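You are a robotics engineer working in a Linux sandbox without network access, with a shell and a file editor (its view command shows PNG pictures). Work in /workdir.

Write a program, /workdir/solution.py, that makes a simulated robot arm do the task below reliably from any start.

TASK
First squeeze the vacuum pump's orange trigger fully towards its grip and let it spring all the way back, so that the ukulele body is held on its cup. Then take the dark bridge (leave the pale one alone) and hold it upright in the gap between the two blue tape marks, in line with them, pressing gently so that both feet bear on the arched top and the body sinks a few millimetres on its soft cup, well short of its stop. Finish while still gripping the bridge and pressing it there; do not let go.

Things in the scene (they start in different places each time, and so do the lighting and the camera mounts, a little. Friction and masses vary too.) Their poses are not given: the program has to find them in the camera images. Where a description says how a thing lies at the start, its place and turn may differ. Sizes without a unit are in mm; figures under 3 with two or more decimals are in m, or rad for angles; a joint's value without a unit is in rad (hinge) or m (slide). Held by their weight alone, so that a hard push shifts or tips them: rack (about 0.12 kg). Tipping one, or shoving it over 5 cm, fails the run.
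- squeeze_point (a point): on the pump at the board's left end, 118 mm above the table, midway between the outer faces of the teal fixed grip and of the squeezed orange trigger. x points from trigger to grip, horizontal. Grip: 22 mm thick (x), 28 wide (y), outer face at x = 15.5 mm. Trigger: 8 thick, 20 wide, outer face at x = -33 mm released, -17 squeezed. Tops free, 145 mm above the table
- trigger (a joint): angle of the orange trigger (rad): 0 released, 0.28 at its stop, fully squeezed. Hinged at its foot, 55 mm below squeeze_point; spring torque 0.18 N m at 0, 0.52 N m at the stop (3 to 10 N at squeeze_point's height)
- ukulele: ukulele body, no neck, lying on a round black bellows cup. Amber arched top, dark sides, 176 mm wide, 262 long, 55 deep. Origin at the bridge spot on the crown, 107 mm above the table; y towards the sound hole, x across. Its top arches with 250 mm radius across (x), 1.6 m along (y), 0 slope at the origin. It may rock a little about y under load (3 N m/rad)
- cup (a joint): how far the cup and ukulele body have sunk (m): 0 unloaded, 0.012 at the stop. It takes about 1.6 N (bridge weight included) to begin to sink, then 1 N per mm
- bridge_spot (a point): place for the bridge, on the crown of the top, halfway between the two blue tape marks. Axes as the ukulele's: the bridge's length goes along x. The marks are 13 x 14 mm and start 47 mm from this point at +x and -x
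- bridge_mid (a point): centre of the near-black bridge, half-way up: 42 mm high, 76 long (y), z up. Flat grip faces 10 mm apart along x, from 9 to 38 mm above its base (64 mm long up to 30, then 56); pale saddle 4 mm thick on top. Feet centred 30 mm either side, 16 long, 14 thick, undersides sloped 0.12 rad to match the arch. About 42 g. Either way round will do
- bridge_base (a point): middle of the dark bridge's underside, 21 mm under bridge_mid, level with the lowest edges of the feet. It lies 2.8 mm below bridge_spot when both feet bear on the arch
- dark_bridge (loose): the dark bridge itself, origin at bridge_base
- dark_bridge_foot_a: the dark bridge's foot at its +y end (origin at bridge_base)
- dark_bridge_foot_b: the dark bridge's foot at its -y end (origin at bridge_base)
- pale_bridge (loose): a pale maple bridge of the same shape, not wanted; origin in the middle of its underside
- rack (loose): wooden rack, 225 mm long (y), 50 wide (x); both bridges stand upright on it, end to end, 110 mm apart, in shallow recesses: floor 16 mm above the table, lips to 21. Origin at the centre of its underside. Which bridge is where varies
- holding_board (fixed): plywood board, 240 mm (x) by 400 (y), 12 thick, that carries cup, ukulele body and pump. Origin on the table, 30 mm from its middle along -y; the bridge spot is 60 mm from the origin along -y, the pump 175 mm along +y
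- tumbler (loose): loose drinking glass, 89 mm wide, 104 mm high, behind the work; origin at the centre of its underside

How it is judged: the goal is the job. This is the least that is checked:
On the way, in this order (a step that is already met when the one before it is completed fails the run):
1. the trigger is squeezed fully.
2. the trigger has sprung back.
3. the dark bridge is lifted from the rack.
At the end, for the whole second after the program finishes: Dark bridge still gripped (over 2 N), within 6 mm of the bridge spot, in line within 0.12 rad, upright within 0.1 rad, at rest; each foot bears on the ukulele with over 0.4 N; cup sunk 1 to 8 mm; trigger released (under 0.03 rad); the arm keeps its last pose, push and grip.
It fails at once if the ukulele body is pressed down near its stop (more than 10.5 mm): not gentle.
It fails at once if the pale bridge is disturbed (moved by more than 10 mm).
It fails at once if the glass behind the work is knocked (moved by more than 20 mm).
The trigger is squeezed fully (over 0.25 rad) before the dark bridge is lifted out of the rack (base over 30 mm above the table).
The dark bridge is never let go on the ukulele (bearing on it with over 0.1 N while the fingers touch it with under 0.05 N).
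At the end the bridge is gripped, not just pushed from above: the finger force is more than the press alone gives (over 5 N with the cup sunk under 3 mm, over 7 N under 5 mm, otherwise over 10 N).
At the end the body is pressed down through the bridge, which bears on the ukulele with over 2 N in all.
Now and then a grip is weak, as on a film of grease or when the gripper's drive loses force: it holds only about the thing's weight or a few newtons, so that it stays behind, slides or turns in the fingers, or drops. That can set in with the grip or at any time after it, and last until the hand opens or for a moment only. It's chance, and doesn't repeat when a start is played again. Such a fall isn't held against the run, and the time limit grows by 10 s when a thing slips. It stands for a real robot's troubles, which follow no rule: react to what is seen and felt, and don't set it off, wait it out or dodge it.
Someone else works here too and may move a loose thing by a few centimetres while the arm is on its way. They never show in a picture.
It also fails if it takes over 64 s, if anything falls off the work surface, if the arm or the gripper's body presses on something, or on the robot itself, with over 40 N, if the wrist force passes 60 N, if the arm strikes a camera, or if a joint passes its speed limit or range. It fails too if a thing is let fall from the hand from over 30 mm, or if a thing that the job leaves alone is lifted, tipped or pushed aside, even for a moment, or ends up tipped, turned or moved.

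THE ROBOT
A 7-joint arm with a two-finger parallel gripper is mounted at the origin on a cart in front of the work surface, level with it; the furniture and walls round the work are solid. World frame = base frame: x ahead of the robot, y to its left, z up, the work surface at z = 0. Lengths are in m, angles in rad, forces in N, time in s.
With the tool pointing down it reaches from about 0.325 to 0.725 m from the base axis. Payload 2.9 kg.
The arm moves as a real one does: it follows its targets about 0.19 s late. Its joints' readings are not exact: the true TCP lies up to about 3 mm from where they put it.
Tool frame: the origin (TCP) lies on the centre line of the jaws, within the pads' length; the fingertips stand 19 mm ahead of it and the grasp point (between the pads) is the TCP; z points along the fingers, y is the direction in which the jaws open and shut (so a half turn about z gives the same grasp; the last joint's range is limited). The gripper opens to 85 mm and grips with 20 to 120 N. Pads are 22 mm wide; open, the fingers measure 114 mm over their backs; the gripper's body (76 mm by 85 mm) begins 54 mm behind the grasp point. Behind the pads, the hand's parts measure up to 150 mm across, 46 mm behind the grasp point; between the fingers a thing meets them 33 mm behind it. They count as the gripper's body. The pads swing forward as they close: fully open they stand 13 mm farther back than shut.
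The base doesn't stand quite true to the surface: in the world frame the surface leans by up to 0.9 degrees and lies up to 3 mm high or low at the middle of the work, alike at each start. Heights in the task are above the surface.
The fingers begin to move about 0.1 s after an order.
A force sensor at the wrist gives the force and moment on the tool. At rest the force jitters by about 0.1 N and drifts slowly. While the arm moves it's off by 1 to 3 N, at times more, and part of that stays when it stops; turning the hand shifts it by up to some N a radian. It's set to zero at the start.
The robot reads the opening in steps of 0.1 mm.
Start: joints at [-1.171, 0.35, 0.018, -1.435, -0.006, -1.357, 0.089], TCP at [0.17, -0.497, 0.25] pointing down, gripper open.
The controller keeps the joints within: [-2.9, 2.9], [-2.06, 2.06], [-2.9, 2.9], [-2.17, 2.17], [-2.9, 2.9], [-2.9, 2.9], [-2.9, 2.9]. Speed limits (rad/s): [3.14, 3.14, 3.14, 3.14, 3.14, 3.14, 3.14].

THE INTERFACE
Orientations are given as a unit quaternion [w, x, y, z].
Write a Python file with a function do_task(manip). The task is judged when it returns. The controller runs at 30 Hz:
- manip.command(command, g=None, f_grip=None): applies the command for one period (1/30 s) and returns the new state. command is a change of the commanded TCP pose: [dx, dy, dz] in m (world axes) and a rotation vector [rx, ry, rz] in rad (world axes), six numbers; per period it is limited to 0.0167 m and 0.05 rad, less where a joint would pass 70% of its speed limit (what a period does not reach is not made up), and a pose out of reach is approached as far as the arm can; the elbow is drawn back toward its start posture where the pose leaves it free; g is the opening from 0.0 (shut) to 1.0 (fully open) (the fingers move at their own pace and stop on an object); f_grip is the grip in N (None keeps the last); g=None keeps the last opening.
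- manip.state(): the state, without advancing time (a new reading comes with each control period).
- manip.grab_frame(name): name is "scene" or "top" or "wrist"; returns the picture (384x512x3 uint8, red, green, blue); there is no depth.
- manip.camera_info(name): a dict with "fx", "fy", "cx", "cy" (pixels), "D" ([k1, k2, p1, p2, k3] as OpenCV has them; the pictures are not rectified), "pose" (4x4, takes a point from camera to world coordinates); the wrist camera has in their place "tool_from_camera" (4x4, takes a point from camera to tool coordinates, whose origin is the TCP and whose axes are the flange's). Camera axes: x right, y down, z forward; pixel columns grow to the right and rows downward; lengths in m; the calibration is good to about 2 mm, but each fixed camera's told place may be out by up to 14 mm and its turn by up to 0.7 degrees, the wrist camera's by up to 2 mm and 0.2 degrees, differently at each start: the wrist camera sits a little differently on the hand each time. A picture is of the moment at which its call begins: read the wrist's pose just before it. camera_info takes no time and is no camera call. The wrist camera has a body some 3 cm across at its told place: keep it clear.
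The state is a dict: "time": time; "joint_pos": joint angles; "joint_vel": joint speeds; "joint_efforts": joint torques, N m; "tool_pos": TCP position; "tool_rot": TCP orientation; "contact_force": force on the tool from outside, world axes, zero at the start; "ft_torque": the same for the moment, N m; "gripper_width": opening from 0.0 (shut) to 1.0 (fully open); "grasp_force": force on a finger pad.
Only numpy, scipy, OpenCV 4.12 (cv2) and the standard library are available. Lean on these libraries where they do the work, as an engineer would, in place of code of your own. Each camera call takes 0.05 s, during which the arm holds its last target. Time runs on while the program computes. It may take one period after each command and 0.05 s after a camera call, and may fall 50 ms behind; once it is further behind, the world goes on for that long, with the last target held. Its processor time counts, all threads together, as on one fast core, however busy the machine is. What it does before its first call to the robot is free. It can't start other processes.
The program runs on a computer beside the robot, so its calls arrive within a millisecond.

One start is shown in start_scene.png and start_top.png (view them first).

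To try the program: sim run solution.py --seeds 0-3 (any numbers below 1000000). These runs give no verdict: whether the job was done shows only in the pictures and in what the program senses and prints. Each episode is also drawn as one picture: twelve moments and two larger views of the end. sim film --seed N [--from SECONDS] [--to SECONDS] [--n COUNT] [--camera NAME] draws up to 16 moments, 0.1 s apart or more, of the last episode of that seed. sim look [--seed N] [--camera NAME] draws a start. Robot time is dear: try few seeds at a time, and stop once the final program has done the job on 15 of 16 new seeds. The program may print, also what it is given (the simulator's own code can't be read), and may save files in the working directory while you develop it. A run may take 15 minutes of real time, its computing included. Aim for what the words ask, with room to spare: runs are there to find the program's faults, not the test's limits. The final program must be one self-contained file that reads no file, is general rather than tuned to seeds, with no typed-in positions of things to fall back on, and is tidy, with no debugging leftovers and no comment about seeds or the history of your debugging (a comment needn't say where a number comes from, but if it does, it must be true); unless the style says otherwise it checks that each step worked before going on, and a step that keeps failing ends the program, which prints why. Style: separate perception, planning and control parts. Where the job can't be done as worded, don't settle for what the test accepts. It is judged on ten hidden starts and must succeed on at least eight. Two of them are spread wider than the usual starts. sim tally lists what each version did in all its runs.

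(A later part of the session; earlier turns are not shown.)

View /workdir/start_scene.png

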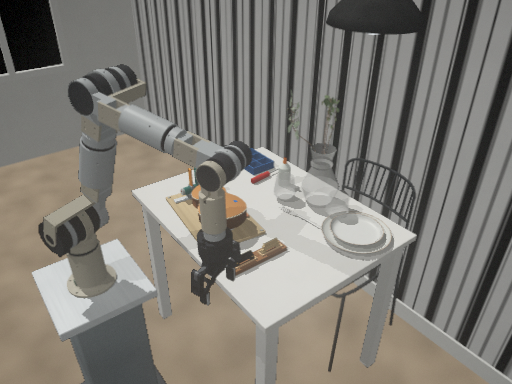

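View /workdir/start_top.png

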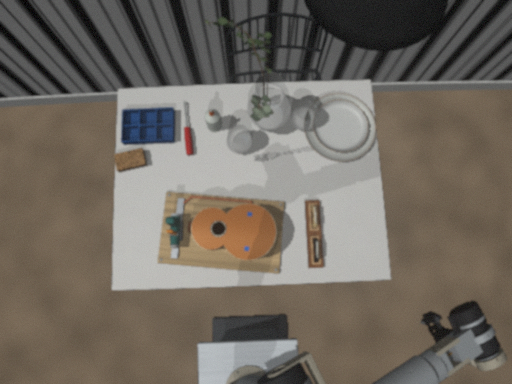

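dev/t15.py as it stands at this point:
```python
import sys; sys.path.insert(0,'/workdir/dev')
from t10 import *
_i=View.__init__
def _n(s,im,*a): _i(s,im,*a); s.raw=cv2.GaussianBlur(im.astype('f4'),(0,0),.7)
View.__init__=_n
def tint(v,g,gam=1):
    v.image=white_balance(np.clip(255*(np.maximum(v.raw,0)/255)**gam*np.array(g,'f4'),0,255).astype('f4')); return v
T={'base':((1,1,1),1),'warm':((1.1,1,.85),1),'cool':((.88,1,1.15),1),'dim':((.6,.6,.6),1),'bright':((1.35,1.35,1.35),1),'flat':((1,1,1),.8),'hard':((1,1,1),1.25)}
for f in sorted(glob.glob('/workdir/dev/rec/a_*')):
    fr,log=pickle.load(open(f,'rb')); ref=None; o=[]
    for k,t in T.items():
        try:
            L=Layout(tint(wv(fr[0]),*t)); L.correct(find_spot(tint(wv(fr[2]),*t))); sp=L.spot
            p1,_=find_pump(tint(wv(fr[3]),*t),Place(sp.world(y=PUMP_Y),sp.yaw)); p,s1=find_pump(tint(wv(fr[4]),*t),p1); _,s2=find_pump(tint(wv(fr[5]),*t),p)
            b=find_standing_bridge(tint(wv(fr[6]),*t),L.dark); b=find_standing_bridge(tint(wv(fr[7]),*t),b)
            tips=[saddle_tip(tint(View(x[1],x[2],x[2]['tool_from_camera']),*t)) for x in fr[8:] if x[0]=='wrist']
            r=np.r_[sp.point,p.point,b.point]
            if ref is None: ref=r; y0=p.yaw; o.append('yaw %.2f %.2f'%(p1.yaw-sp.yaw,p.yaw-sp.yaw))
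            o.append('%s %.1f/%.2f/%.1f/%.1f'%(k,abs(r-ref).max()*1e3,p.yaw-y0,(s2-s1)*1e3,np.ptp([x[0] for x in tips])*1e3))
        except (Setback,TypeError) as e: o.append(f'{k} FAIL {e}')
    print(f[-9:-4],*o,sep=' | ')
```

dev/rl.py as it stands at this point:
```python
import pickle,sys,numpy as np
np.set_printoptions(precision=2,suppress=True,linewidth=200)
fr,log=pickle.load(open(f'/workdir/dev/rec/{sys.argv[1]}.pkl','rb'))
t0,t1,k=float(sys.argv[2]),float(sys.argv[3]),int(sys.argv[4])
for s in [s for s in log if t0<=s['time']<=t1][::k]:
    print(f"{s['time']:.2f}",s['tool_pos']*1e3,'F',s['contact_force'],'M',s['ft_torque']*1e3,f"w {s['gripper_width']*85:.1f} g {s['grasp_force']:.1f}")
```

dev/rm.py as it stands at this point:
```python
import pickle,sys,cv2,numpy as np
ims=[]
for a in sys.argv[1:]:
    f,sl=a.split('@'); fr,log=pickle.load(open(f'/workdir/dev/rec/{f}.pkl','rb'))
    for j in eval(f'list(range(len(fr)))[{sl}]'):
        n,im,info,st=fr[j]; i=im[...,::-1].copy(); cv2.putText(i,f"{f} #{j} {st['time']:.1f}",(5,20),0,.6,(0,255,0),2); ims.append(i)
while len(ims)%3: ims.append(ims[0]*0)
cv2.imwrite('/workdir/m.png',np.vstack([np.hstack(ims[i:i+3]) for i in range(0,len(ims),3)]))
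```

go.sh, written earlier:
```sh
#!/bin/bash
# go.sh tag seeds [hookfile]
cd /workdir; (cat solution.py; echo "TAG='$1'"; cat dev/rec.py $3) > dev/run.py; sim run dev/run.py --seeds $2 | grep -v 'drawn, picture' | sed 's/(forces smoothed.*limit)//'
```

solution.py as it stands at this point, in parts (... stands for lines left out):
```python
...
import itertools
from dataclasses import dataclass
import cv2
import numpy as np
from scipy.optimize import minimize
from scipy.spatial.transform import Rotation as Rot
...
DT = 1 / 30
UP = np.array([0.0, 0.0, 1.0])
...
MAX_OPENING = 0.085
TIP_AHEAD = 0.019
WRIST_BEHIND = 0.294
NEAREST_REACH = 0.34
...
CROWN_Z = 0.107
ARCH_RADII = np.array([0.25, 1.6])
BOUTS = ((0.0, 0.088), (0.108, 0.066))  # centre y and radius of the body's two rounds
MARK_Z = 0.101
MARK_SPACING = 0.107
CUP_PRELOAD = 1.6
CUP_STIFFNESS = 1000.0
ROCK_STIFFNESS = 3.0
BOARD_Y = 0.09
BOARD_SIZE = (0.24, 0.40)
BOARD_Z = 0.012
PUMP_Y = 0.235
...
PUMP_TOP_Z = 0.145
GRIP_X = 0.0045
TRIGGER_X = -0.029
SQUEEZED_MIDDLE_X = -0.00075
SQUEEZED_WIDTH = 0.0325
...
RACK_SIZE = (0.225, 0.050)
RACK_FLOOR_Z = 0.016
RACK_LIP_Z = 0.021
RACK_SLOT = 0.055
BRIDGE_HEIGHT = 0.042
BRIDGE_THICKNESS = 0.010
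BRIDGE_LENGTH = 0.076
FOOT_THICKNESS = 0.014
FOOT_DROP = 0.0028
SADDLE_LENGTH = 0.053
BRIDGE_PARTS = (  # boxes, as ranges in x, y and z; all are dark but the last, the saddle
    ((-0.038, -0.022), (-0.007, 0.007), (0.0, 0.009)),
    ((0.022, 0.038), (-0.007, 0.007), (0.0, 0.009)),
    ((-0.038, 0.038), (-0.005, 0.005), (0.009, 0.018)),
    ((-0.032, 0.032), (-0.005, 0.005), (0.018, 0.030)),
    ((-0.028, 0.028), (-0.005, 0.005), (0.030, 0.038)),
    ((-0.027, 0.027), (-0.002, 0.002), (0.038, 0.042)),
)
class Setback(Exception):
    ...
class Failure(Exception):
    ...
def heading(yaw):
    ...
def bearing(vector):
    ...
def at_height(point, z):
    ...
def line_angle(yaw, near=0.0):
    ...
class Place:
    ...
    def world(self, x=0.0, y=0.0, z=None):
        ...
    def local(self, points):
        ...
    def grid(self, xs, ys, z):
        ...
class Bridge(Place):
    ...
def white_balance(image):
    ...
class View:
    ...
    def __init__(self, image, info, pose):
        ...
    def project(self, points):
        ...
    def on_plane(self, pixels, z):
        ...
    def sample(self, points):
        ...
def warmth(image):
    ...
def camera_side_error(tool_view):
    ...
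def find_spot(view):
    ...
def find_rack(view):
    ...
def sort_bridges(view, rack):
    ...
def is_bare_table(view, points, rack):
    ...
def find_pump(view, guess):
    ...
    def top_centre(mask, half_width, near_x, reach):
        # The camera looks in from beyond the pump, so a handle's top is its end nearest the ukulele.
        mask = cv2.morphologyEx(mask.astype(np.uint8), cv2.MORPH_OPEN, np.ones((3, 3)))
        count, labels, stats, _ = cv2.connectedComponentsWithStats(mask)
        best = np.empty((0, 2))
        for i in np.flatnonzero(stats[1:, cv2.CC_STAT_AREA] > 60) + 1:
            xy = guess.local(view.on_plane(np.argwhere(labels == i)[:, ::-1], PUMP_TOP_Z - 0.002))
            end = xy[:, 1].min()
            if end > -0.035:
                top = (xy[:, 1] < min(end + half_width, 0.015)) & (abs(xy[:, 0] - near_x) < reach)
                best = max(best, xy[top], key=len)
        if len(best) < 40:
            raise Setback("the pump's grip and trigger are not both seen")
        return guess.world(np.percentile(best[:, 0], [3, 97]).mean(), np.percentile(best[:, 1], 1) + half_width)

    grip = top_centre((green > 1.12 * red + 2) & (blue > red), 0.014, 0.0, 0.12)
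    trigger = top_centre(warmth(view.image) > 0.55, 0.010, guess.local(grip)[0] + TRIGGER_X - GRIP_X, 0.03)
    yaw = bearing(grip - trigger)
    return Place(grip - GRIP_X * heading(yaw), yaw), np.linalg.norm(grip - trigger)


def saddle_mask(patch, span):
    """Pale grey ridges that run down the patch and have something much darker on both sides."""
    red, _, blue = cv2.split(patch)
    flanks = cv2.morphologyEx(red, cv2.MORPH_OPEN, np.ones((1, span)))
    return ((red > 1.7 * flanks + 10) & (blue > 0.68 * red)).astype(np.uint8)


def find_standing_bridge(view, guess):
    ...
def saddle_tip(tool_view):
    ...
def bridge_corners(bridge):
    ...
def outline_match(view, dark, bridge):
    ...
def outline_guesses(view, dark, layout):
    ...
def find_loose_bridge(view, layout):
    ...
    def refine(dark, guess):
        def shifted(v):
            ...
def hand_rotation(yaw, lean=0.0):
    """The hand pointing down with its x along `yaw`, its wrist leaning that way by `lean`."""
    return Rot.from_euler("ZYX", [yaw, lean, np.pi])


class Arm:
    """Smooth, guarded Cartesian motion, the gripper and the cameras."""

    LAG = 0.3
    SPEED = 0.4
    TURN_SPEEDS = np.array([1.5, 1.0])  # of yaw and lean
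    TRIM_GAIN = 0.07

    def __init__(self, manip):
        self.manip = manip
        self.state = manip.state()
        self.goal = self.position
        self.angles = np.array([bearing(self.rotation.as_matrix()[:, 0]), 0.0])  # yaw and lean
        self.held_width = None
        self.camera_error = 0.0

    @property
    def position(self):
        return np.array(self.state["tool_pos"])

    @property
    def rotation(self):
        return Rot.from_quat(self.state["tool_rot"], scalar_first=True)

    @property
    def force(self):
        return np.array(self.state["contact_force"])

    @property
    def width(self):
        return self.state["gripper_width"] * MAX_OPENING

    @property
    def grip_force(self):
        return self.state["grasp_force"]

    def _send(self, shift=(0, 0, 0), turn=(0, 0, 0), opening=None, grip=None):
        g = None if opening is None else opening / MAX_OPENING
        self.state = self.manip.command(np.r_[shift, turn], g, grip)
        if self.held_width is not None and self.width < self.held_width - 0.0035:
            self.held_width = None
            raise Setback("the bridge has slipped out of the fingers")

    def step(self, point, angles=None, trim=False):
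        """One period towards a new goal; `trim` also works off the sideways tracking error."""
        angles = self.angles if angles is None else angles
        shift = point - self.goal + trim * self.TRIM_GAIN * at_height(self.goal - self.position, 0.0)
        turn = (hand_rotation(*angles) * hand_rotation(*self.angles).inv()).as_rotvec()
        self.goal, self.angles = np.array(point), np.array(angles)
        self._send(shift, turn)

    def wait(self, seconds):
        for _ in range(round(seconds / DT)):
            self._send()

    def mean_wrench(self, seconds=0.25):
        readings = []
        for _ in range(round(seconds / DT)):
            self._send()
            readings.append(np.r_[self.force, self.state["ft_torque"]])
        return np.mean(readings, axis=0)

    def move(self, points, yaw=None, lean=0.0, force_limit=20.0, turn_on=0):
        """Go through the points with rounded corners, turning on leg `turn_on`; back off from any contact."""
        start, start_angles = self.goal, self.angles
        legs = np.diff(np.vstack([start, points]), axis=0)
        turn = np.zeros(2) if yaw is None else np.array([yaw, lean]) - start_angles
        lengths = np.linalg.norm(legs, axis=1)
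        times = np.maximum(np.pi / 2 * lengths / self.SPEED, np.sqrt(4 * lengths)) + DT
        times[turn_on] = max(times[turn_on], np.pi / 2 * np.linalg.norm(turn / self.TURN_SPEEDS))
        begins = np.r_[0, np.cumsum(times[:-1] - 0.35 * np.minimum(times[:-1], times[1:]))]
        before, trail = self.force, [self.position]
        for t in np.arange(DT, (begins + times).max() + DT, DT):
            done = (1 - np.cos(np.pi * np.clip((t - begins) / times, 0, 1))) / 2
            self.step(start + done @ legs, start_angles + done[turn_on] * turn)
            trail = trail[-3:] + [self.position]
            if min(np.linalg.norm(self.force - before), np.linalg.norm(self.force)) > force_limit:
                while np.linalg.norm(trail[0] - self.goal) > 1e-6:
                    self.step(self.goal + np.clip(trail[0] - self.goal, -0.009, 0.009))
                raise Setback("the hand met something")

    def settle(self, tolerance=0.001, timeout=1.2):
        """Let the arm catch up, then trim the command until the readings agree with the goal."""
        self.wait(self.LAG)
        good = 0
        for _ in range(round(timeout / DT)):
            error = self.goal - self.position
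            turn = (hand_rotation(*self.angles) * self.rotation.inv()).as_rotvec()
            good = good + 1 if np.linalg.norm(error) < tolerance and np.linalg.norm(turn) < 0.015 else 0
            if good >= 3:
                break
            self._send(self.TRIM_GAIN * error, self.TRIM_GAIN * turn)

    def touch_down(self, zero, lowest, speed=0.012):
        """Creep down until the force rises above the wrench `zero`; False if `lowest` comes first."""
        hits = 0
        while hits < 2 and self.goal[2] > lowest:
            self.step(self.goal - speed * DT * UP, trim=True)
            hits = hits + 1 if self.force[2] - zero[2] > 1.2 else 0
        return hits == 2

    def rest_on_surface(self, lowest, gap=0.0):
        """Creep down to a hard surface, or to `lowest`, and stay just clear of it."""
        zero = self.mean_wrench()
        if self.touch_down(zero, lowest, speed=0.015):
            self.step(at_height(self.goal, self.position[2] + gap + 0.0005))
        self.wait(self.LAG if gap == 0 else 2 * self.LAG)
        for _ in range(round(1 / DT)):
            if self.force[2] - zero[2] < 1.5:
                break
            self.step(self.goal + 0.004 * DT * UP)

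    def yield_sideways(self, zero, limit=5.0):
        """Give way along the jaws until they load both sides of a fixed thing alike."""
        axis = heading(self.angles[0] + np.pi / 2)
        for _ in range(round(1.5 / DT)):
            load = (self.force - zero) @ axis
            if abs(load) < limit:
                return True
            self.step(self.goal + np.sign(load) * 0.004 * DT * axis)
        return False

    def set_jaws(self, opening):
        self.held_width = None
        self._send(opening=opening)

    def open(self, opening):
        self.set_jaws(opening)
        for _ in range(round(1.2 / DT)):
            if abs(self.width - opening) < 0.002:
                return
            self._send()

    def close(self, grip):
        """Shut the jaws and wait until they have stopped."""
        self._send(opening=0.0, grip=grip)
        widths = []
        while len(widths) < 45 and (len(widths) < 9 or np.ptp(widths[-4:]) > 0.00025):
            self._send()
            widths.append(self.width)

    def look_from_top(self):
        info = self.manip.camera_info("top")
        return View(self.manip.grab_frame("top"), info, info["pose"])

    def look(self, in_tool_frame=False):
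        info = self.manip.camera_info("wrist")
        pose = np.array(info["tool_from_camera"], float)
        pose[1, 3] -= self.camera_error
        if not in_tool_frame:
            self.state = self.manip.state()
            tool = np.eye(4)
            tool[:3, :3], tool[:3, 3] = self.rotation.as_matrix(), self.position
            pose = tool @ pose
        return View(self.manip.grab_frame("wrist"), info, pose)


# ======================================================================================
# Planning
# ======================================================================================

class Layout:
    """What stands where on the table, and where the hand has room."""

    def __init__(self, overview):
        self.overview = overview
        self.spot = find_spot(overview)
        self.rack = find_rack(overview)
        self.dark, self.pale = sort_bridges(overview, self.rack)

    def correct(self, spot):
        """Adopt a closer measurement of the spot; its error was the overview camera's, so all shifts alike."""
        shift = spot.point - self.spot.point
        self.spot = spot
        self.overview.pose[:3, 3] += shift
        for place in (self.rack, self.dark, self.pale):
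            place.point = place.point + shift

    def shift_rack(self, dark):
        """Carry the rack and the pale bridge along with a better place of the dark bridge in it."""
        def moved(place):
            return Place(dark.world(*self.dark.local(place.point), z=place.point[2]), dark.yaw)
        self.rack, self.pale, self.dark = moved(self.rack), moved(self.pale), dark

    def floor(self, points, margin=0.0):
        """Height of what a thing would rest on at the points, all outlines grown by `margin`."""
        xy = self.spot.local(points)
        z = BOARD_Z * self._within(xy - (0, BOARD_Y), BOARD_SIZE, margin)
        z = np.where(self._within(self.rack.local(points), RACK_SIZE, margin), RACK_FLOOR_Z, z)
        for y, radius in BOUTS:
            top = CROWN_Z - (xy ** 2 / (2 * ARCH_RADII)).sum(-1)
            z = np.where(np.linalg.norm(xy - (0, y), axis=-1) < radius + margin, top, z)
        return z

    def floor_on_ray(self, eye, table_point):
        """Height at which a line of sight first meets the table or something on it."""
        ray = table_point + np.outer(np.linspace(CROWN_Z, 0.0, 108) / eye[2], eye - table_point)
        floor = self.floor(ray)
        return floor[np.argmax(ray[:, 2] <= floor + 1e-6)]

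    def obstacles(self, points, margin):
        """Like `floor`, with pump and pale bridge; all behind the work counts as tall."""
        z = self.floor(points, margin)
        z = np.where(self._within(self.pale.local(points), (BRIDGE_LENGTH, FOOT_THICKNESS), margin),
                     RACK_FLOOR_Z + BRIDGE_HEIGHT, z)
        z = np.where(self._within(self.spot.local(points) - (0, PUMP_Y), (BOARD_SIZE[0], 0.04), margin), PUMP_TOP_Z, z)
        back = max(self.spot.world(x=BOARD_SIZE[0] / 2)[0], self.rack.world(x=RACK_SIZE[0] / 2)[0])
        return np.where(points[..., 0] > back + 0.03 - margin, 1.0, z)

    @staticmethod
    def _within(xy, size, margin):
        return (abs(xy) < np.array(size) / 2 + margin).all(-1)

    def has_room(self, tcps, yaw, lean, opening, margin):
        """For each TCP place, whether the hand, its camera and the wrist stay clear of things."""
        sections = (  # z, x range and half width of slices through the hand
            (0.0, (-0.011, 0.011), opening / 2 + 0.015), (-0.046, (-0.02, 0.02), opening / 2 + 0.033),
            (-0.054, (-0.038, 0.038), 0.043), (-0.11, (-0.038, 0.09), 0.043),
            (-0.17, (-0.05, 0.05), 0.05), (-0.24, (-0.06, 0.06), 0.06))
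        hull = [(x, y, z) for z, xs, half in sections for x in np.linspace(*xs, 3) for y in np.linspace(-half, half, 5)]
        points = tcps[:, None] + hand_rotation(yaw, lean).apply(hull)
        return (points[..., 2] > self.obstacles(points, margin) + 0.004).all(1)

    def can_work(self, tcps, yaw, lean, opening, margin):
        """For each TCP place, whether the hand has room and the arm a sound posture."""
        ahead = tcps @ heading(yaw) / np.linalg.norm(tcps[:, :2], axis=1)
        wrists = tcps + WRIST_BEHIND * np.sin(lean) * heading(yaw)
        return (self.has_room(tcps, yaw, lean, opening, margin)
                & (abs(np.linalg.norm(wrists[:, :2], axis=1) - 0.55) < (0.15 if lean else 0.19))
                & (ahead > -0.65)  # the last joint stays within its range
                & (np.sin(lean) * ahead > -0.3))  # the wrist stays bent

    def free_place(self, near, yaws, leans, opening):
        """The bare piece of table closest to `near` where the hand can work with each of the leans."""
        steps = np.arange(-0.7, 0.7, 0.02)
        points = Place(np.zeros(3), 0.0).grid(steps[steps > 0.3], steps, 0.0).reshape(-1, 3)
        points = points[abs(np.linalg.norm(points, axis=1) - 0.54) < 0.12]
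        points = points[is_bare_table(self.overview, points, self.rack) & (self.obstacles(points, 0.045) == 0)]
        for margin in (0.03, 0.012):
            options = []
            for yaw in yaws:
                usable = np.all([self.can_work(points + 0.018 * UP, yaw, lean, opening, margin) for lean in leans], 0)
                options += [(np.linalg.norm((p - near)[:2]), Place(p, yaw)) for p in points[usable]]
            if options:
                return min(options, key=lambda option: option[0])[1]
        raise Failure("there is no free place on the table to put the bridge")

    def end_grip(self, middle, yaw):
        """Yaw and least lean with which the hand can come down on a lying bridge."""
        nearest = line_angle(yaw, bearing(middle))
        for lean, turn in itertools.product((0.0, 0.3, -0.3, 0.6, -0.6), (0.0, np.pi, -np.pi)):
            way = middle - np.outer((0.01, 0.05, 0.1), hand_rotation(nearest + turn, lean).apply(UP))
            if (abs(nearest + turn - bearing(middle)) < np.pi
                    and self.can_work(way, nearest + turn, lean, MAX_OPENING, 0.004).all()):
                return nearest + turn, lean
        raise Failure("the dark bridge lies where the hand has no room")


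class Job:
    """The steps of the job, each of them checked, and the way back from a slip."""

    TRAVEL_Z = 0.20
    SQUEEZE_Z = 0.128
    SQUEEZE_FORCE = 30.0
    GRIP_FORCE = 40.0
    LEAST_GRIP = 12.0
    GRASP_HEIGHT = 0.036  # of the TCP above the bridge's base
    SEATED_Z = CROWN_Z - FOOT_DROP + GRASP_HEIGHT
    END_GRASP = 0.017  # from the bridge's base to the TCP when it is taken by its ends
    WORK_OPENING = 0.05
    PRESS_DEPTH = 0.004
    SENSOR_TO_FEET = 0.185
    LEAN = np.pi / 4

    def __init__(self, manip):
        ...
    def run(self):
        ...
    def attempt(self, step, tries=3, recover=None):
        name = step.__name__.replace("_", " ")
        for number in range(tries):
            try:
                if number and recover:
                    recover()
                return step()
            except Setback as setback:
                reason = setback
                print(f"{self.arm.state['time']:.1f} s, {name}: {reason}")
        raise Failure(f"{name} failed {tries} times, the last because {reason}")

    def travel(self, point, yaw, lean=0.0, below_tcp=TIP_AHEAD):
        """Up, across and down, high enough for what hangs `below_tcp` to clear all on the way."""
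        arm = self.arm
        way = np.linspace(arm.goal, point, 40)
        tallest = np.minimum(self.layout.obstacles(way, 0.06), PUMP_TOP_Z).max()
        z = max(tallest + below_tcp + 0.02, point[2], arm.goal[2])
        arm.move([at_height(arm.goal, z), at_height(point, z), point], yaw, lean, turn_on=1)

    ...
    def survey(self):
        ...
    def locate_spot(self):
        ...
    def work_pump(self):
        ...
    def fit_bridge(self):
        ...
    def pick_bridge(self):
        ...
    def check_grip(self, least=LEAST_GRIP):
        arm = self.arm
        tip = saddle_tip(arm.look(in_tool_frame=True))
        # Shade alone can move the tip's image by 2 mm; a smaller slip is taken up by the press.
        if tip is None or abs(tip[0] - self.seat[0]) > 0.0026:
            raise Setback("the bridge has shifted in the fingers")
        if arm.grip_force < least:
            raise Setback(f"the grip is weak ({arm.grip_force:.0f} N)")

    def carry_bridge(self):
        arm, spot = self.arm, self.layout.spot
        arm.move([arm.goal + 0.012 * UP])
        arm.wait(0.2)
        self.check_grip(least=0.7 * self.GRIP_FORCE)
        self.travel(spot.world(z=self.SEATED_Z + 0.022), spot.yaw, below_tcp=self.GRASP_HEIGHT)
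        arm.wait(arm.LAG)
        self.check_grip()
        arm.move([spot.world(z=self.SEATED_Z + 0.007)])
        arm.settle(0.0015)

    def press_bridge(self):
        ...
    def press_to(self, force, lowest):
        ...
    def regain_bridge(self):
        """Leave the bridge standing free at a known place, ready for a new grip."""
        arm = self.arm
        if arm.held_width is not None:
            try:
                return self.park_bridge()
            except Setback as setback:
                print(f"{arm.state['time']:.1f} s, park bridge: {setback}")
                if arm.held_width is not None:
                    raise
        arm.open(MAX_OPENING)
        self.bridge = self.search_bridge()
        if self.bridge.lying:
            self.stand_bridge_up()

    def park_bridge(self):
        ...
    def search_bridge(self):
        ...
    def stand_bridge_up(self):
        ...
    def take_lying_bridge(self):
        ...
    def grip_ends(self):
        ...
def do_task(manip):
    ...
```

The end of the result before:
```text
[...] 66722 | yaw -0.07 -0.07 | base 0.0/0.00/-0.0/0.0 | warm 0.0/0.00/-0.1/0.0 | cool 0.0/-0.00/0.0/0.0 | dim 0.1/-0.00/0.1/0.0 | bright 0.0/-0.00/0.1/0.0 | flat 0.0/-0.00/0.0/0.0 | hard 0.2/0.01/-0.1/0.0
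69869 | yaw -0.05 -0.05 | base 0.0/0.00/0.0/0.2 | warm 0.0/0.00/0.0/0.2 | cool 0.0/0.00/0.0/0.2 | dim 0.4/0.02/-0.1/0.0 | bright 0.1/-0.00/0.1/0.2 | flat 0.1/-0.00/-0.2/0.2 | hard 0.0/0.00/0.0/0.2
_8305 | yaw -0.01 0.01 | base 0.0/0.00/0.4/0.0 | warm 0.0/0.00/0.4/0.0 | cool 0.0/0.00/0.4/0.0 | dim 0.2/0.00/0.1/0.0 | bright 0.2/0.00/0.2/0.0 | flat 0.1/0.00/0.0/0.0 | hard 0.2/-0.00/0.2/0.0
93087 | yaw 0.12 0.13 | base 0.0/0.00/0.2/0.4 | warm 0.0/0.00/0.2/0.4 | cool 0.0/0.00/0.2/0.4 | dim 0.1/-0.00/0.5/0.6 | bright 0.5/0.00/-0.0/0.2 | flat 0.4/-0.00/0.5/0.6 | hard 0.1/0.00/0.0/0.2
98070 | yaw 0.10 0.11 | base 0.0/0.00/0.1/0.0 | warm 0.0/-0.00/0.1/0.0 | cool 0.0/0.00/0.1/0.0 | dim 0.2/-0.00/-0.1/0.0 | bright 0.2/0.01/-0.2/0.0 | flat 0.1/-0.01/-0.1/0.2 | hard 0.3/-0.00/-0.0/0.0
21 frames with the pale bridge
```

```bash
cd /workdir; python3 - <<'E'
s=open('solution.py').read()
i=s.index("        if len(best) < 40:"); j=s.index("def saddle_mask")
s=s[:i]+'''        if len(best) < 40:
            return None
        return guess.world(np.percentile(best[:, 0], [3, 97]).mean(), np.percentile(best[:, 1], 1) + half_width)

    grip = top_centre((green > 1.12 * red + 2) & (blue > red), 0.014, 0.0, 0.12)
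    if grip is None:
        raise Setback("the pump's grip is not seen")
    for level in (0.55, 0.65, 0.45):
        trigger = top_centre(warmth(view.image) > level, 0.010, guess.local(grip)[0] + TRIGGER_X - GRIP_X, 0.03)
        if trigger is not None and -0.007 < np.linalg.norm(grip - trigger) - (GRIP_X - TRIGGER_X) < 0.003:
            yaw = bearing(grip - trigger)
            return Place(grip - GRIP_X * heading(yaw), yaw), np.linalg.norm(grip - trigger)
    raise Setback("the trigger is not seen at its released place")


'''+s[j:]
open('solution.py','w').write(s)
E
python3 dev/t15.py | grep -E 'FAIL|53709'; t(){ (cat dev/h_multi.py; echo "MODE='$1'; DIST=${3:-0}") > dev/h.py; dev/go.sh $1 $2-$2 dev/h.py; }
t drop 13 0.12; dev/go.sh b 100-107
```

```text
53709 | yaw 0.04 0.02 | base 0.0/0.00/-0.2/0.2 | warm 0.0/0.00/-0.2/0.2 | cool 0.0/0.00/-0.2/0.2 | dim 0.1/0.00/-0.2/0.2 | bright 0.1/0.01/-0.2/0.4 | flat 0.1/0.00/-0.2/0.2 | hard 0.3/-0.00/-0.2/0.2
seed 13: stopped at 64.00 s: out of time (64.0 s, 0.35 s of it while the program computed)
  peaks : {'wrist_N': 9.37, 'joint_speed': 0.47}
  printed:
    INJECT drop 18.75 [ 0.6017 -0.1186  0.1689]
    19.1 s, fit bridge: the bridge has slipped out of the fingers
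    57.2 s, fit bridge: the grip is weak (19 N)
1 run
seed 100: ran (22.45 s)
  peaks : {'wrist_N': 10.31, 'joint_speed': 0.38}
  printed:
    Done: pressing with 5.6 N, sunk 3.8 mm, gripping with 45 N.
    rec b_95412
seed 101: ran (24.23 s, 0.05 s of it while the program computed)
  peaks : {'wrist_N': 10.96, 'joint_speed': 0.34}
  printed:
    Done: pressing with 5.8 N, sunk 3.9 mm, gripping with 44 N.
    rec b_62942
seed 102: ran (23.73 s, 0.05 s of it while the program computed)
  peaks : {'wrist_N': 10.1, 'joint_speed': 0.34}
  printed:
    Done: pressing with 5.6 N, sunk 4.0 mm, gripping with 45 N.
    rec b_91893
seed 103: ran (23.62 s, 0.07 s of it while the program computed)
  peaks : {'wrist_N': 11.72, 'joint_speed': 0.33}
  printed:
    Done: pressing with 5.6 N, sunk 3.9 mm, gripping with 45 N.
    rec b_39591
seed 104: ran (25.07 s, 0.05 s of it while the program computed)
  peaks : {'wrist_N': 9.13, 'joint_speed': 0.38}
  printed:
    Done: pressing with 5.9 N, sunk 4.0 mm, gripping with 45 N.
    rec b_38148
seed 105: ran (23.28 s)
  peaks : {'wrist_N': 12.33, 'joint_speed': 0.34}
  printed:
    Done: pressing with 5.7 N, sunk 3.9 mm, gripping with 45 N.
    rec b_7053
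seed 106: ran (36.78 s, 0.07 s of it while the program computed)
  peaks : {'wrist_N': 9.78, 'joint_speed': 0.32}
  printed:
    16.4 s, fit bridge: the grip is weak (1 N)
    23.2 s, fit bridge: the grip is weak (1 N)
    Done: pressing with 5.7 N, sunk 3.9 mm, gripping with 45 N.
    rec b_51817
seed 107: ran (24.68 s, 0.1 s of it while the program computed)
  peaks : {'wrist_N': 13.39, 'joint_speed': 0.33}
  printed:
    Done: pressing with 5.9 N, sunk 4.1 mm, gripping with 45 N.
    rec b_43714
8 run
```

```bash
cd /workdir; python3 dev/rl.py b_51817 15.5 24 4 | awk '{print $1,$(NF-2),$NF}' | paste - - - - - -; python3 dev/rm.py b_95412@-1: b_62942@-1: b_91893@-1: b_39591@-1: b_38148@-1: b_7053@-1: b_51817@-1: b_43714@-1:; ls -t pics | head -12; sim film --seed 13 --from 22 --to 52 --n 16
```

View /workdir/m.png

```text
15.52 50.0 0.0	15.65 31.9 0.0	15.78 11.9 0.0	15.92 9.1 45.0	16.10 9.8 5.5	16.23 10.0 1.5
16.37 10.0 1.3	16.55 10.0 1.4	16.68 10.0 1.5	16.82 10.0 1.5	16.95 10.0 1.5	17.08 10.0 1.5
17.22 10.0 1.5	17.35 10.0 1.5	17.48 10.0 1.6	17.62 10.0 1.7	17.75 10.0 1.8	17.88 10.0 1.5
18.02 10.0 1.5	18.15 10.0 1.5	18.28 13.3 0.0	18.42 33.1 0.0	18.55 49.8 0.0	18.68 50.0 0.0
18.82 50.0 0.0	18.95 50.0 0.0	19.08 50.0 0.0	19.22 50.0 0.0	19.35 50.0 0.0	19.48 50.0 0.0
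19.62 50.0 0.0	19.75 50.0 0.0	19.93 50.0 0.0	20.07 50.0 0.0	20.20 50.0 0.0	20.33 50.0 0.0
20.47 50.0 0.0	20.60 50.0 0.0	20.73 50.0 0.0	20.87 50.0 0.0	21.05 50.0 0.0	21.18 50.0 0.0
21.32 50.0 0.0	21.45 50.0 0.0	21.58 50.0 0.0	21.72 50.0 0.0	21.85 50.0 0.0	21.98 50.0 0.0
22.12 50.0 0.0	22.30 50.0 0.0	22.43 36.8 0.0	22.57 16.9 0.0	22.70 9.0 44.8	22.88 9.6 18.6
23.02 10.0 1.1	23.15 10.0 0.5	23.33 10.0 1.1	23.47 10.0 1.1	23.60 10.0 1.1	23.73 10.0 1.1
23.87 10.0 1.1	24.00 10.0 1.1				
film_50_107.png
film_50_106.png
film_50_105.png
film_50_104.png
film_50_103.png
film_50_102.png
film_50_101.png
film_50_100.png
film_42_13.png
film_41_8.png
film_40_5.png
film_39_13.png
picture: /workdir/pics/part_2_13.png
```

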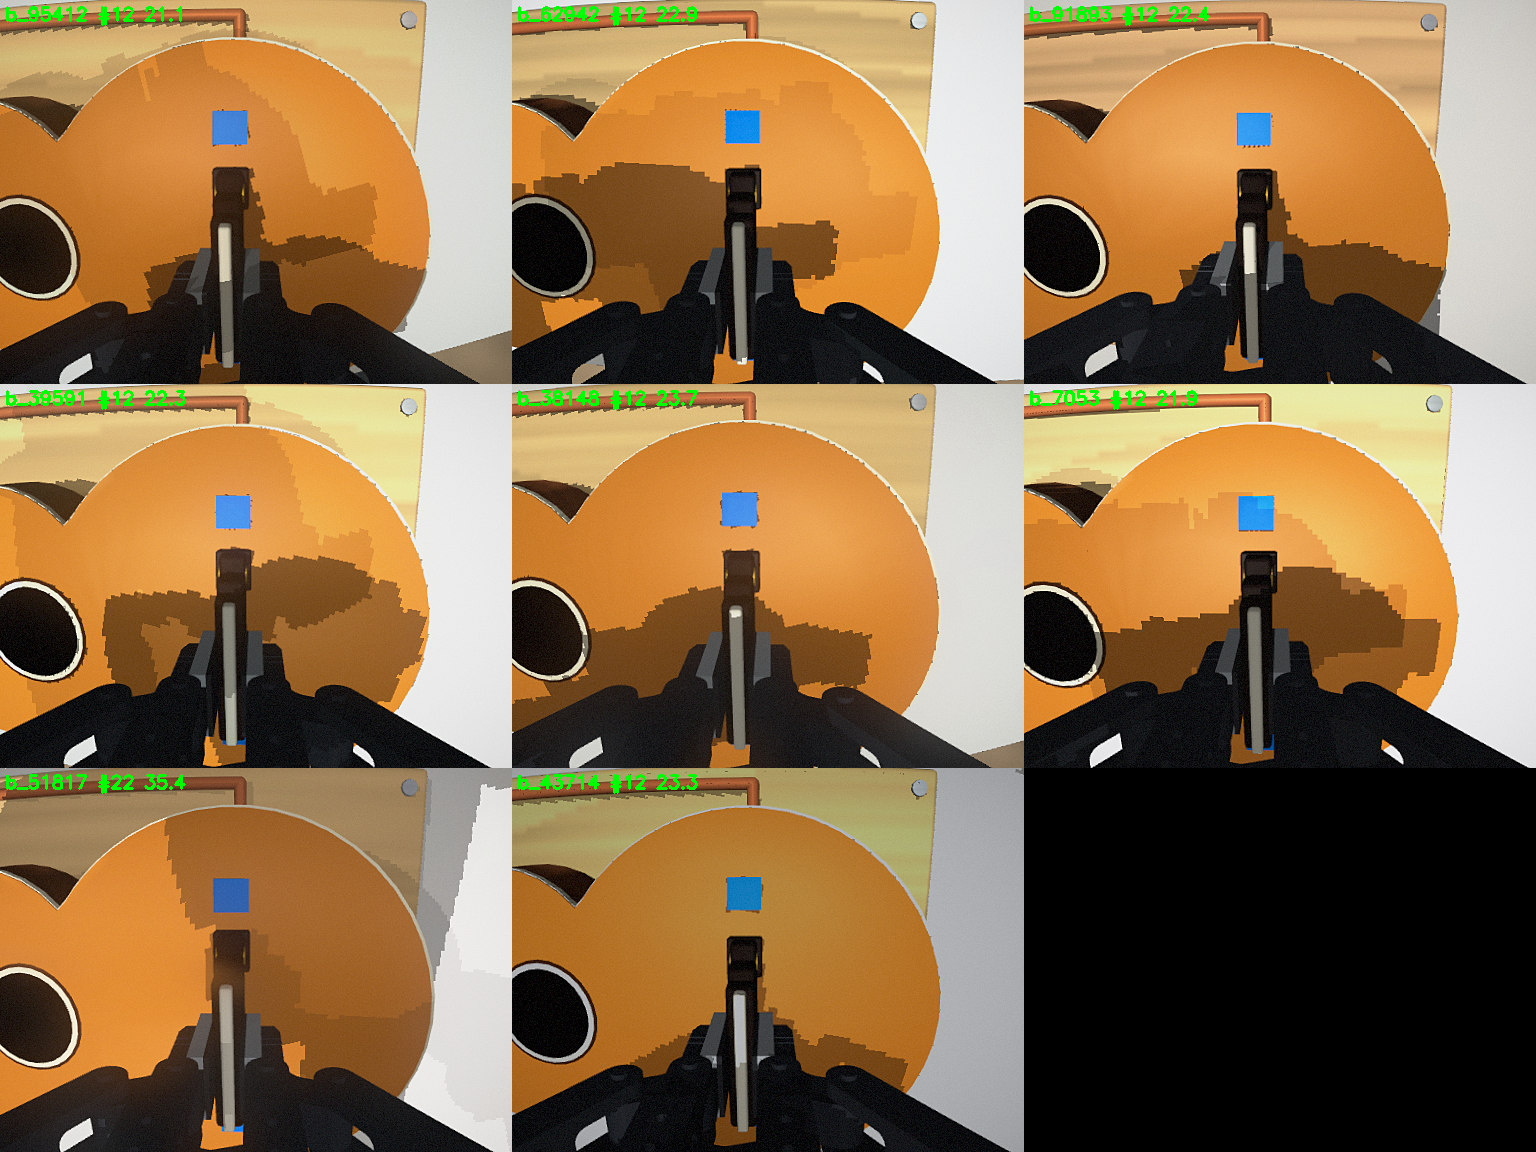

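```bash
cd /workdir; python3 - <<'E'
s=open('solution.py').read()
def rep(a,b):
    global s
    assert s.count(a)==1,(s.count(a),a); s=s.replace(a,b)
rep("""        self.check_grip(least=0.7 * self.GRIP_FORCE)
""","""        # A new grip costs little here, so ask more of it while there is time.
        self.check_grip(0.7 * self.GRIP_FORCE if arm.time < self.TIME_TO_SPARE else self.LEAST_GRIP)
""")
rep("    LEAN = np.pi / 4\n","    LEAN = np.pi / 4\n    TIME_TO_SPARE = 45.0\n")
rep("""    @property
    def position(self):""","""    @property
    def time(self):
        return self.state["time"]

    @property
    def position(self):""")
s=s.replace("self.arm.state['time']","self.arm.time").replace("arm.state['time']","arm.time")
rep("""        arm = self.arm
        tip = saddle_tip(arm.look(in_tool_frame=True))
        # Shade alone can move the tip's image by 2 mm;""","""        arm = self.arm
        tip = saddle_tip(arm.look(in_tool_frame=True))
        # Shade alone can move the tip's image by nearly 2 mm;""")
open('solution.py','w').write(s)
E
sed -n '/^def find_pump/,/^def saddle_mask/p;/^class Job/,$p' solution.py; awk 'length>120' solution.py; wc -l solution.py; for n in $(grep -oE '^ *[A-Z_]{3,} =' solution.py | tr -d ' ='); do [ $(grep -c "\b$n\b" solution.py) -lt 2 ] && echo unused $n; done
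```

```text
def find_pump(view, guess):
    """The squeeze point, from the tops of grip and trigger, and the distance between those tops."""
    red, green, blue = cv2.split(view.image)

    def top_centre(mask, half_width, near_x, reach):
        # The camera looks in from beyond the pump, so a handle's top is its end nearest the ukulele.
        mask = cv2.morphologyEx(mask.astype(np.uint8), cv2.MORPH_OPEN, np.ones((3, 3)))
        count, labels, stats, _ = cv2.connectedComponentsWithStats(mask)
        best = np.empty((0, 2))
        for i in np.flatnonzero(stats[1:, cv2.CC_STAT_AREA] > 60) + 1:
            xy = guess.local(view.on_plane(np.argwhere(labels == i)[:, ::-1], PUMP_TOP_Z - 0.002))
            end = xy[:, 1].min()
            if end > -0.035:
                top = (xy[:, 1] < min(end + half_width, 0.015)) & (abs(xy[:, 0] - near_x) < reach)
                best = max(best, xy[top], key=len)
        if len(best) < 40:
            return None
        return guess.world(np.percentile(best[:, 0], [3, 97]).mean(), np.percentile(best[:, 1], 1) + half_width)

    grip = top_centre((green > 1.12 * red + 2) & (blue > red), 0.014, 0.0, 0.12)
    if grip is None:
        raise Setback("the pump's grip is not seen")
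    for level in (0.55, 0.65, 0.45):
        trigger = top_centre(warmth(view.image) > level, 0.010, guess.local(grip)[0] + TRIGGER_X - GRIP_X, 0.03)
        if trigger is not None and -0.007 < np.linalg.norm(grip - trigger) - (GRIP_X - TRIGGER_X) < 0.003:
            yaw = bearing(grip - trigger)
            return Place(grip - GRIP_X * heading(yaw), yaw), np.linalg.norm(grip - trigger)
    raise Setback("the trigger is not seen at its released place")


def saddle_mask(patch, span):
class Job:
    """The steps of the job, each of them checked, and the way back from a slip."""

    TRAVEL_Z = 0.20
    SQUEEZE_Z = 0.128
    SQUEEZE_FORCE = 30.0
    GRIP_FORCE = 40.0
    LEAST_GRIP = 12.0
    GRASP_HEIGHT = 0.036  # of the TCP above the bridge's base
    SEATED_Z = CROWN_Z - FOOT_DROP + GRASP_HEIGHT
    END_GRASP = 0.017  # from the bridge's base to the TCP when it is taken by its ends
    WORK_OPENING = 0.05
    PRESS_DEPTH = 0.004
    SENSOR_TO_FEET = 0.185
    LEAN = np.pi / 4
    TIME_TO_SPARE = 45.0

    def __init__(self, manip):
        self.arm = Arm(manip)
        self.layout = None
        self.bridge = None  # where the dark bridge was last known to rest
        self.seat = None  # where its saddle showed when it was gripped

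    def run(self):
        self.attempt(self.survey)
        self.attempt(self.locate_spot)
        self.attempt(self.work_pump)
        self.attempt(self.fit_bridge, tries=5, recover=self.regain_bridge)

    def attempt(self, step, tries=3, recover=None):
        name = step.__name__.replace("_", " ")
        for number in range(tries):
            try:
                if number and recover:
                    recover()
                return step()
            except Setback as setback:
                reason = setback
                print(f"{self.arm.time:.1f} s, {name}: {reason}")
        raise Failure(f"{name} failed {tries} times, the last because {reason}")

    def travel(self, point, yaw, lean=0.0, below_tcp=TIP_AHEAD):
        """Up, across and down, high enough for what hangs `below_tcp` to clear all on the way."""
        arm = self.arm
        way = np.linspace(arm.goal, point, 40)
        tallest = np.minimum(self.layout.obstacles(way, 0.06), PUMP_TOP_Z).max()
        z = max(tallest + below_tcp + 0.02, point[2], arm.goal[2])
        arm.move([at_height(arm.goal, z), at_height(point, z), point], yaw, lean, turn_on=1)

    # ---- the ukulele and the pump

    def survey(self):
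        self.layout = Layout(self.arm.look_from_top())
        self.bridge = self.layout.dark

    def locate_spot(self):
        arm, spot = self.arm, self.layout.spot
        arm.move([spot.world(x=-0.02, z=self.TRAVEL_Z)], spot.yaw)
        arm.settle(0.002)
        arm.camera_error += camera_side_error(arm.look(in_tool_frame=True))
        self.layout.correct(find_spot(arm.look()))

    def work_pump(self):
        arm, spot = self.arm, self.layout.spot
        arm.open(MAX_OPENING)
        arm.move([at_height(arm.goal, self.TRAVEL_Z), spot.world(y=PUMP_Y, z=self.TRAVEL_Z)],
                 spot.yaw + np.pi / 2, turn_on=1)
        arm.wait(arm.LAG)
        pump, _ = find_pump(arm.look(), Place(spot.world(y=PUMP_Y), spot.yaw))
        above = pump.world(x=-0.009, z=PUMP_TOP_Z + 0.04)
        arm.move([above], pump.yaw + np.pi / 2)
        arm.settle(0.002)
        pump, released = find_pump(arm.look(), pump)
        arm.move([pump.world(x=-0.004, z=PUMP_TOP_Z + 0.02), pump.world(x=SQUEEZED_MIDDLE_X, z=self.SQUEEZE_Z)],
                 pump.yaw + np.pi / 2, force_limit=10)
        arm.settle(0.0008)
        zero = arm.force
        arm.close(self.SQUEEZE_FORCE)
        even = arm.yield_sideways(zero)
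        arm.wait(0.2)
        width, force = arm.width, arm.grip_force
        arm.open(MAX_OPENING)
        arm.move([above])
        arm.wait(0.15)
        # The spring gives way to about 10 N, so jaws that stall with twice that have met the stop.
        if not even or force < 20 or abs(width - SQUEEZED_WIDTH) > 0.005:
            raise Setback(f"the trigger was not fully squeezed ({width * 1000:.1f} mm, {force:.0f} N)")
        if find_pump(arm.look(), pump)[1] < released - 0.002:
            raise Setback("the trigger has not sprung back")

    # ---- the bridge

    def fit_bridge(self):
        self.pick_bridge()
        self.carry_bridge()
        self.press_bridge()

    def pick_bridge(self):
        arm, bridge = self.arm, self.bridge
        in_rack = bridge is self.layout.dark
        bridge = Bridge(bridge.point, line_angle(bridge.yaw, bearing(bridge.point) / 2))
        arm.set_jaws(self.WORK_OPENING)
        self.travel(bridge.world(x=-0.03, z=bridge.point[2] + 0.11), bridge.yaw)
        arm.wait(arm.LAG)
        bridge = find_standing_bridge(arm.look(), bridge)
        for _ in range(4):
            arm.move([bridge.world(z=bridge.point[2] + 0.075)], bridge.yaw)
            arm.settle(0.002)
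            bridge = find_standing_bridge(arm.look(), bridge)
            if np.linalg.norm((bridge.point - arm.goal)[:2]) < 0.006:
                break
        else:
            raise Setback("the dark bridge keeps moving")
        self.bridge = bridge
        if in_rack:
            self.layout.shift_rack(bridge)
        arm.move([bridge.world(z=bridge.point[2] + self.GRASP_HEIGHT)], bridge.yaw, force_limit=8)
        arm.settle(0.0008)
        tip = saddle_tip(arm.look(in_tool_frame=True))
        if tip is None or abs(tip[0] - SADDLE_LENGTH / 2) > 0.005 or abs(tip[1]) > 0.0025:
            raise Setback("the dark bridge is not centred between the jaws")
        arm.close(self.GRIP_FORCE)
        self.seat = saddle_tip(arm.look(in_tool_frame=True))
        if self.seat is None or abs(arm.width - BRIDGE_THICKNESS) > 0.003:
            arm.open(self.WORK_OPENING)
            raise Setback("the jaws did not close on the bridge's faces")
        arm.held_width = arm.width

    def check_grip(self, least=LEAST_GRIP):
        arm = self.arm
        tip = saddle_tip(arm.look(in_tool_frame=True))
        # Shade alone can move the tip's image by nearly 2 mm; a smaller slip is taken up by the press.
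        if tip is None or abs(tip[0] - self.seat[0]) > 0.0026:
            raise Setback("the bridge has shifted in the fingers")
        if arm.grip_force < least:
            raise Setback(f"the grip is weak ({arm.grip_force:.0f} N)")

    def carry_bridge(self):
        arm, spot = self.arm, self.layout.spot
        arm.move([arm.goal + 0.012 * UP])
        arm.wait(0.2)
        # A new grip costs little here, so ask more of it while there is time.
        self.check_grip(0.7 * self.GRIP_FORCE if arm.time < self.TIME_TO_SPARE else self.LEAST_GRIP)
        self.travel(spot.world(z=self.SEATED_Z + 0.022), spot.yaw, below_tcp=self.GRASP_HEIGHT)
        arm.wait(arm.LAG)
        self.check_grip()
        arm.move([spot.world(z=self.SEATED_Z + 0.007)])
        arm.settle(0.0015)

    def press_bridge(self):
        """Press to the force that sinks the cup by PRESS_DEPTH, and roll until both feet share it."""
        arm, spot = self.arm, self.layout.spot
        target = CUP_PRELOAD + self.PRESS_DEPTH * CUP_STIFFNESS
        zero = arm.mean_wrench()
        if not arm.touch_down(zero, lowest=CROWN_Z + TIP_AHEAD):
            raise Setback("the bridge does not come to bear on the ukulele")
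        contact = arm.position[2]
        for _ in range(4):
            self.press_to(zero[2] + target, lowest=contact - self.PRESS_DEPTH - 0.0025)
            load = arm.mean_wrench(0.4) - zero
            moment = (load[3:] + np.cross(self.SENSOR_TO_FEET * UP, load[:3])) @ heading(spot.yaw + np.pi / 2)
            if abs(moment) < 0.07 and abs(load[2] - target) < 0.8:
                break
            roll = 0.7 * moment / ROCK_STIFFNESS
            if abs(arm.angles[1] + roll) > 0.07:
                raise Setback("the bridge bears on one foot")
            contact -= abs(roll) * BRIDGE_LENGTH / 2  # the low foot touched early
            arm.move([arm.goal + roll * self.GRASP_HEIGHT * heading(spot.yaw)], spot.yaw, arm.angles[1] + roll)
            arm.wait(arm.LAG)
        else:
            raise Setback("the press does not settle evenly on both feet")
        self.check_grip()
        sunk = contact - arm.position[2]
        if sunk < 0.0015 or np.linalg.norm(spot.local(arm.position)) > 0.004:
            raise Setback("the bridge is not pressed down at the spot")
        print(f"Done: pressing with {load[2]:.1f} N, sunk {sunk * 1000:.1f} mm, gripping with {arm.grip_force:.0f} N.")

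    def press_to(self, force, lowest):
        arm = self.arm
        steady = 0
        for _ in range(round(3 / DT)):
            error = force - arm.force[2]
            steady = steady + 1 if abs(error) < 0.5 else 0
            if steady >= 6:
                return
            if arm.position[2] < lowest:
                raise Setback("the bridge gives way in the fingers")
            arm.step(arm.goal - np.clip(0.0018 * error, -0.006, 0.006) * DT * UP)

    # ---- recovery

    def regain_bridge(self):
        """Leave the bridge standing free at a known place, ready for a new grip."""
        arm = self.arm
        if arm.held_width is not None:
            try:
                return self.park_bridge()
            except Setback as setback:
                print(f"{arm.time:.1f} s, park bridge: {setback}")
                if arm.held_width is not None:
                    raise
        arm.open(MAX_OPENING)
        self.bridge = self.search_bridge()
        if self.bridge.lying:
            self.stand_bridge_up()

    def park_bridge(self):
        """Put the held bridge back where it stood if it is still there, else on the bare table."""
        arm, place = self.arm, self.bridge
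        lowest = place.point[2] + self.GRASP_HEIGHT
        if place.point[2] > CROWN_Z / 2 or np.linalg.norm((arm.goal - place.point)[:2]) > 0.003:
            arm.move([arm.goal + 0.025 * UP], arm.angles[0])
            place = self.layout.free_place(arm.goal, [arm.angles[0]], [0.0], self.WORK_OPENING)
            self.travel(place.world(z=self.GRASP_HEIGHT + 0.022), place.yaw, below_tcp=self.GRASP_HEIGHT + 0.015)
            self.bridge, lowest = Bridge(place.point, place.yaw), TIP_AHEAD - 0.003
        arm.wait(arm.LAG)
        arm.rest_on_surface(lowest)
        arm.open(min(arm.width + 0.04, MAX_OPENING))

    def search_bridge(self):
        """Look down on where the bridge was lost, then along its way."""
        arm, layout = self.arm, self.layout
        beside_ukulele = layout.spot.world(y=-0.2)
        for point in (arm.position, beside_ukulele, self.bridge.point, layout.spot.point):
            yaw = bearing(point)
            self.travel(at_height(point, self.TRAVEL_Z + 0.05) - 0.03 * heading(yaw), yaw)
            arm.wait(arm.LAG)
            try:
                return find_loose_bridge(arm.look(), layout)
            except Setback:
                continue
        raise Failure("the dark bridge is nowhere to be seen")

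    def stand_bridge_up(self):
        """Take the lying bridge by its ends to free table, then turn it up in a leaning grip."""
        arm, layout = self.arm, self.layout
        yaws = np.radians(np.arange(-135, 136, 15))
        side = self.take_lying_bridge()
        lean = arm.angles[1]
        first = layout.free_place(arm.goal, yaws, [lean, side * self.LEAN], MAX_OPENING)
        second = layout.free_place(first.point, yaws, [-side * self.LEAN], MAX_OPENING)

        self.travel(first.world(z=0.022), first.yaw, lean, below_tcp=0.03)
        arm.wait(arm.LAG)
        arm.rest_on_surface(-0.005)
        self.bridge = Bridge(first.point, first.yaw)
        arm.open(MAX_OPENING)

        # Leaning, only the pads' lowest corners reach the bridge; they come forward as they close.
        arm.move([arm.goal + 0.025 * UP, first.world(z=0.04), first.world(z=0.028)],
                 first.yaw, side * self.LEAN, turn_on=1)
        arm.settle()
        arm.rest_on_surface(0.0, gap=0.003)
        self.grip_ends()

        # Lying, the bridge sloped down from its thick feet: hence a little more than a quarter turn.
        self.travel(second.world(z=0.03), second.yaw, -side * (self.LEAN + 0.05), below_tcp=0.05)
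        arm.settle(0.002)
        arm.rest_on_surface(0.0)
        self.bridge = Bridge(second.world(x=side * 0.009), second.yaw + np.pi / 2)
        arm.open(MAX_OPENING)
        arm.move([arm.goal + 0.08 * UP, at_height(arm.goal, 0.12)], second.yaw, turn_on=1)

    def take_lying_bridge(self):
        """Grip it by its ends; returns 1 if its saddle is then towards the hand's x, else -1."""
        arm, layout = self.arm, self.layout
        floor = self.bridge.point[2]
        middle = self.bridge.world(x=self.END_GRASP, z=floor + 0.014)
        yaw, lean = layout.end_grip(middle, self.bridge.yaw)
        back = -hand_rotation(yaw, lean).apply(UP)
        self.travel(middle + 0.1 * back, yaw, lean)
        arm.wait(arm.LAG)
        self.bridge = bridge = find_loose_bridge(arm.look(), layout)
        if not bridge.lying:
            raise Setback("the dark bridge is not lying after all")
        yaw = line_angle(bridge.yaw, yaw)
        above = bridge.world(x=self.END_GRASP, z=floor + 0.028)
        arm.move([above + 0.025 * back, above], yaw, lean, force_limit=8)
        arm.settle()
        arm.rest_on_surface(floor - 0.012, gap=0.003)
        self.grip_ends()
        arm.move([arm.goal + 0.07 * back])
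        return round(np.cos(yaw - bridge.yaw))

    def grip_ends(self):
        arm = self.arm
        arm.close(self.GRIP_FORCE)
        if abs(arm.width - BRIDGE_LENGTH) > 0.016:
            raise Setback("the jaws did not close on the bridge's ends")
        arm.held_width = arm.width


def do_task(manip):
    try:
        Job(manip).run()
    except Failure as failure:
        print(f"Stopped: {failure}.")
940 solution.py
```

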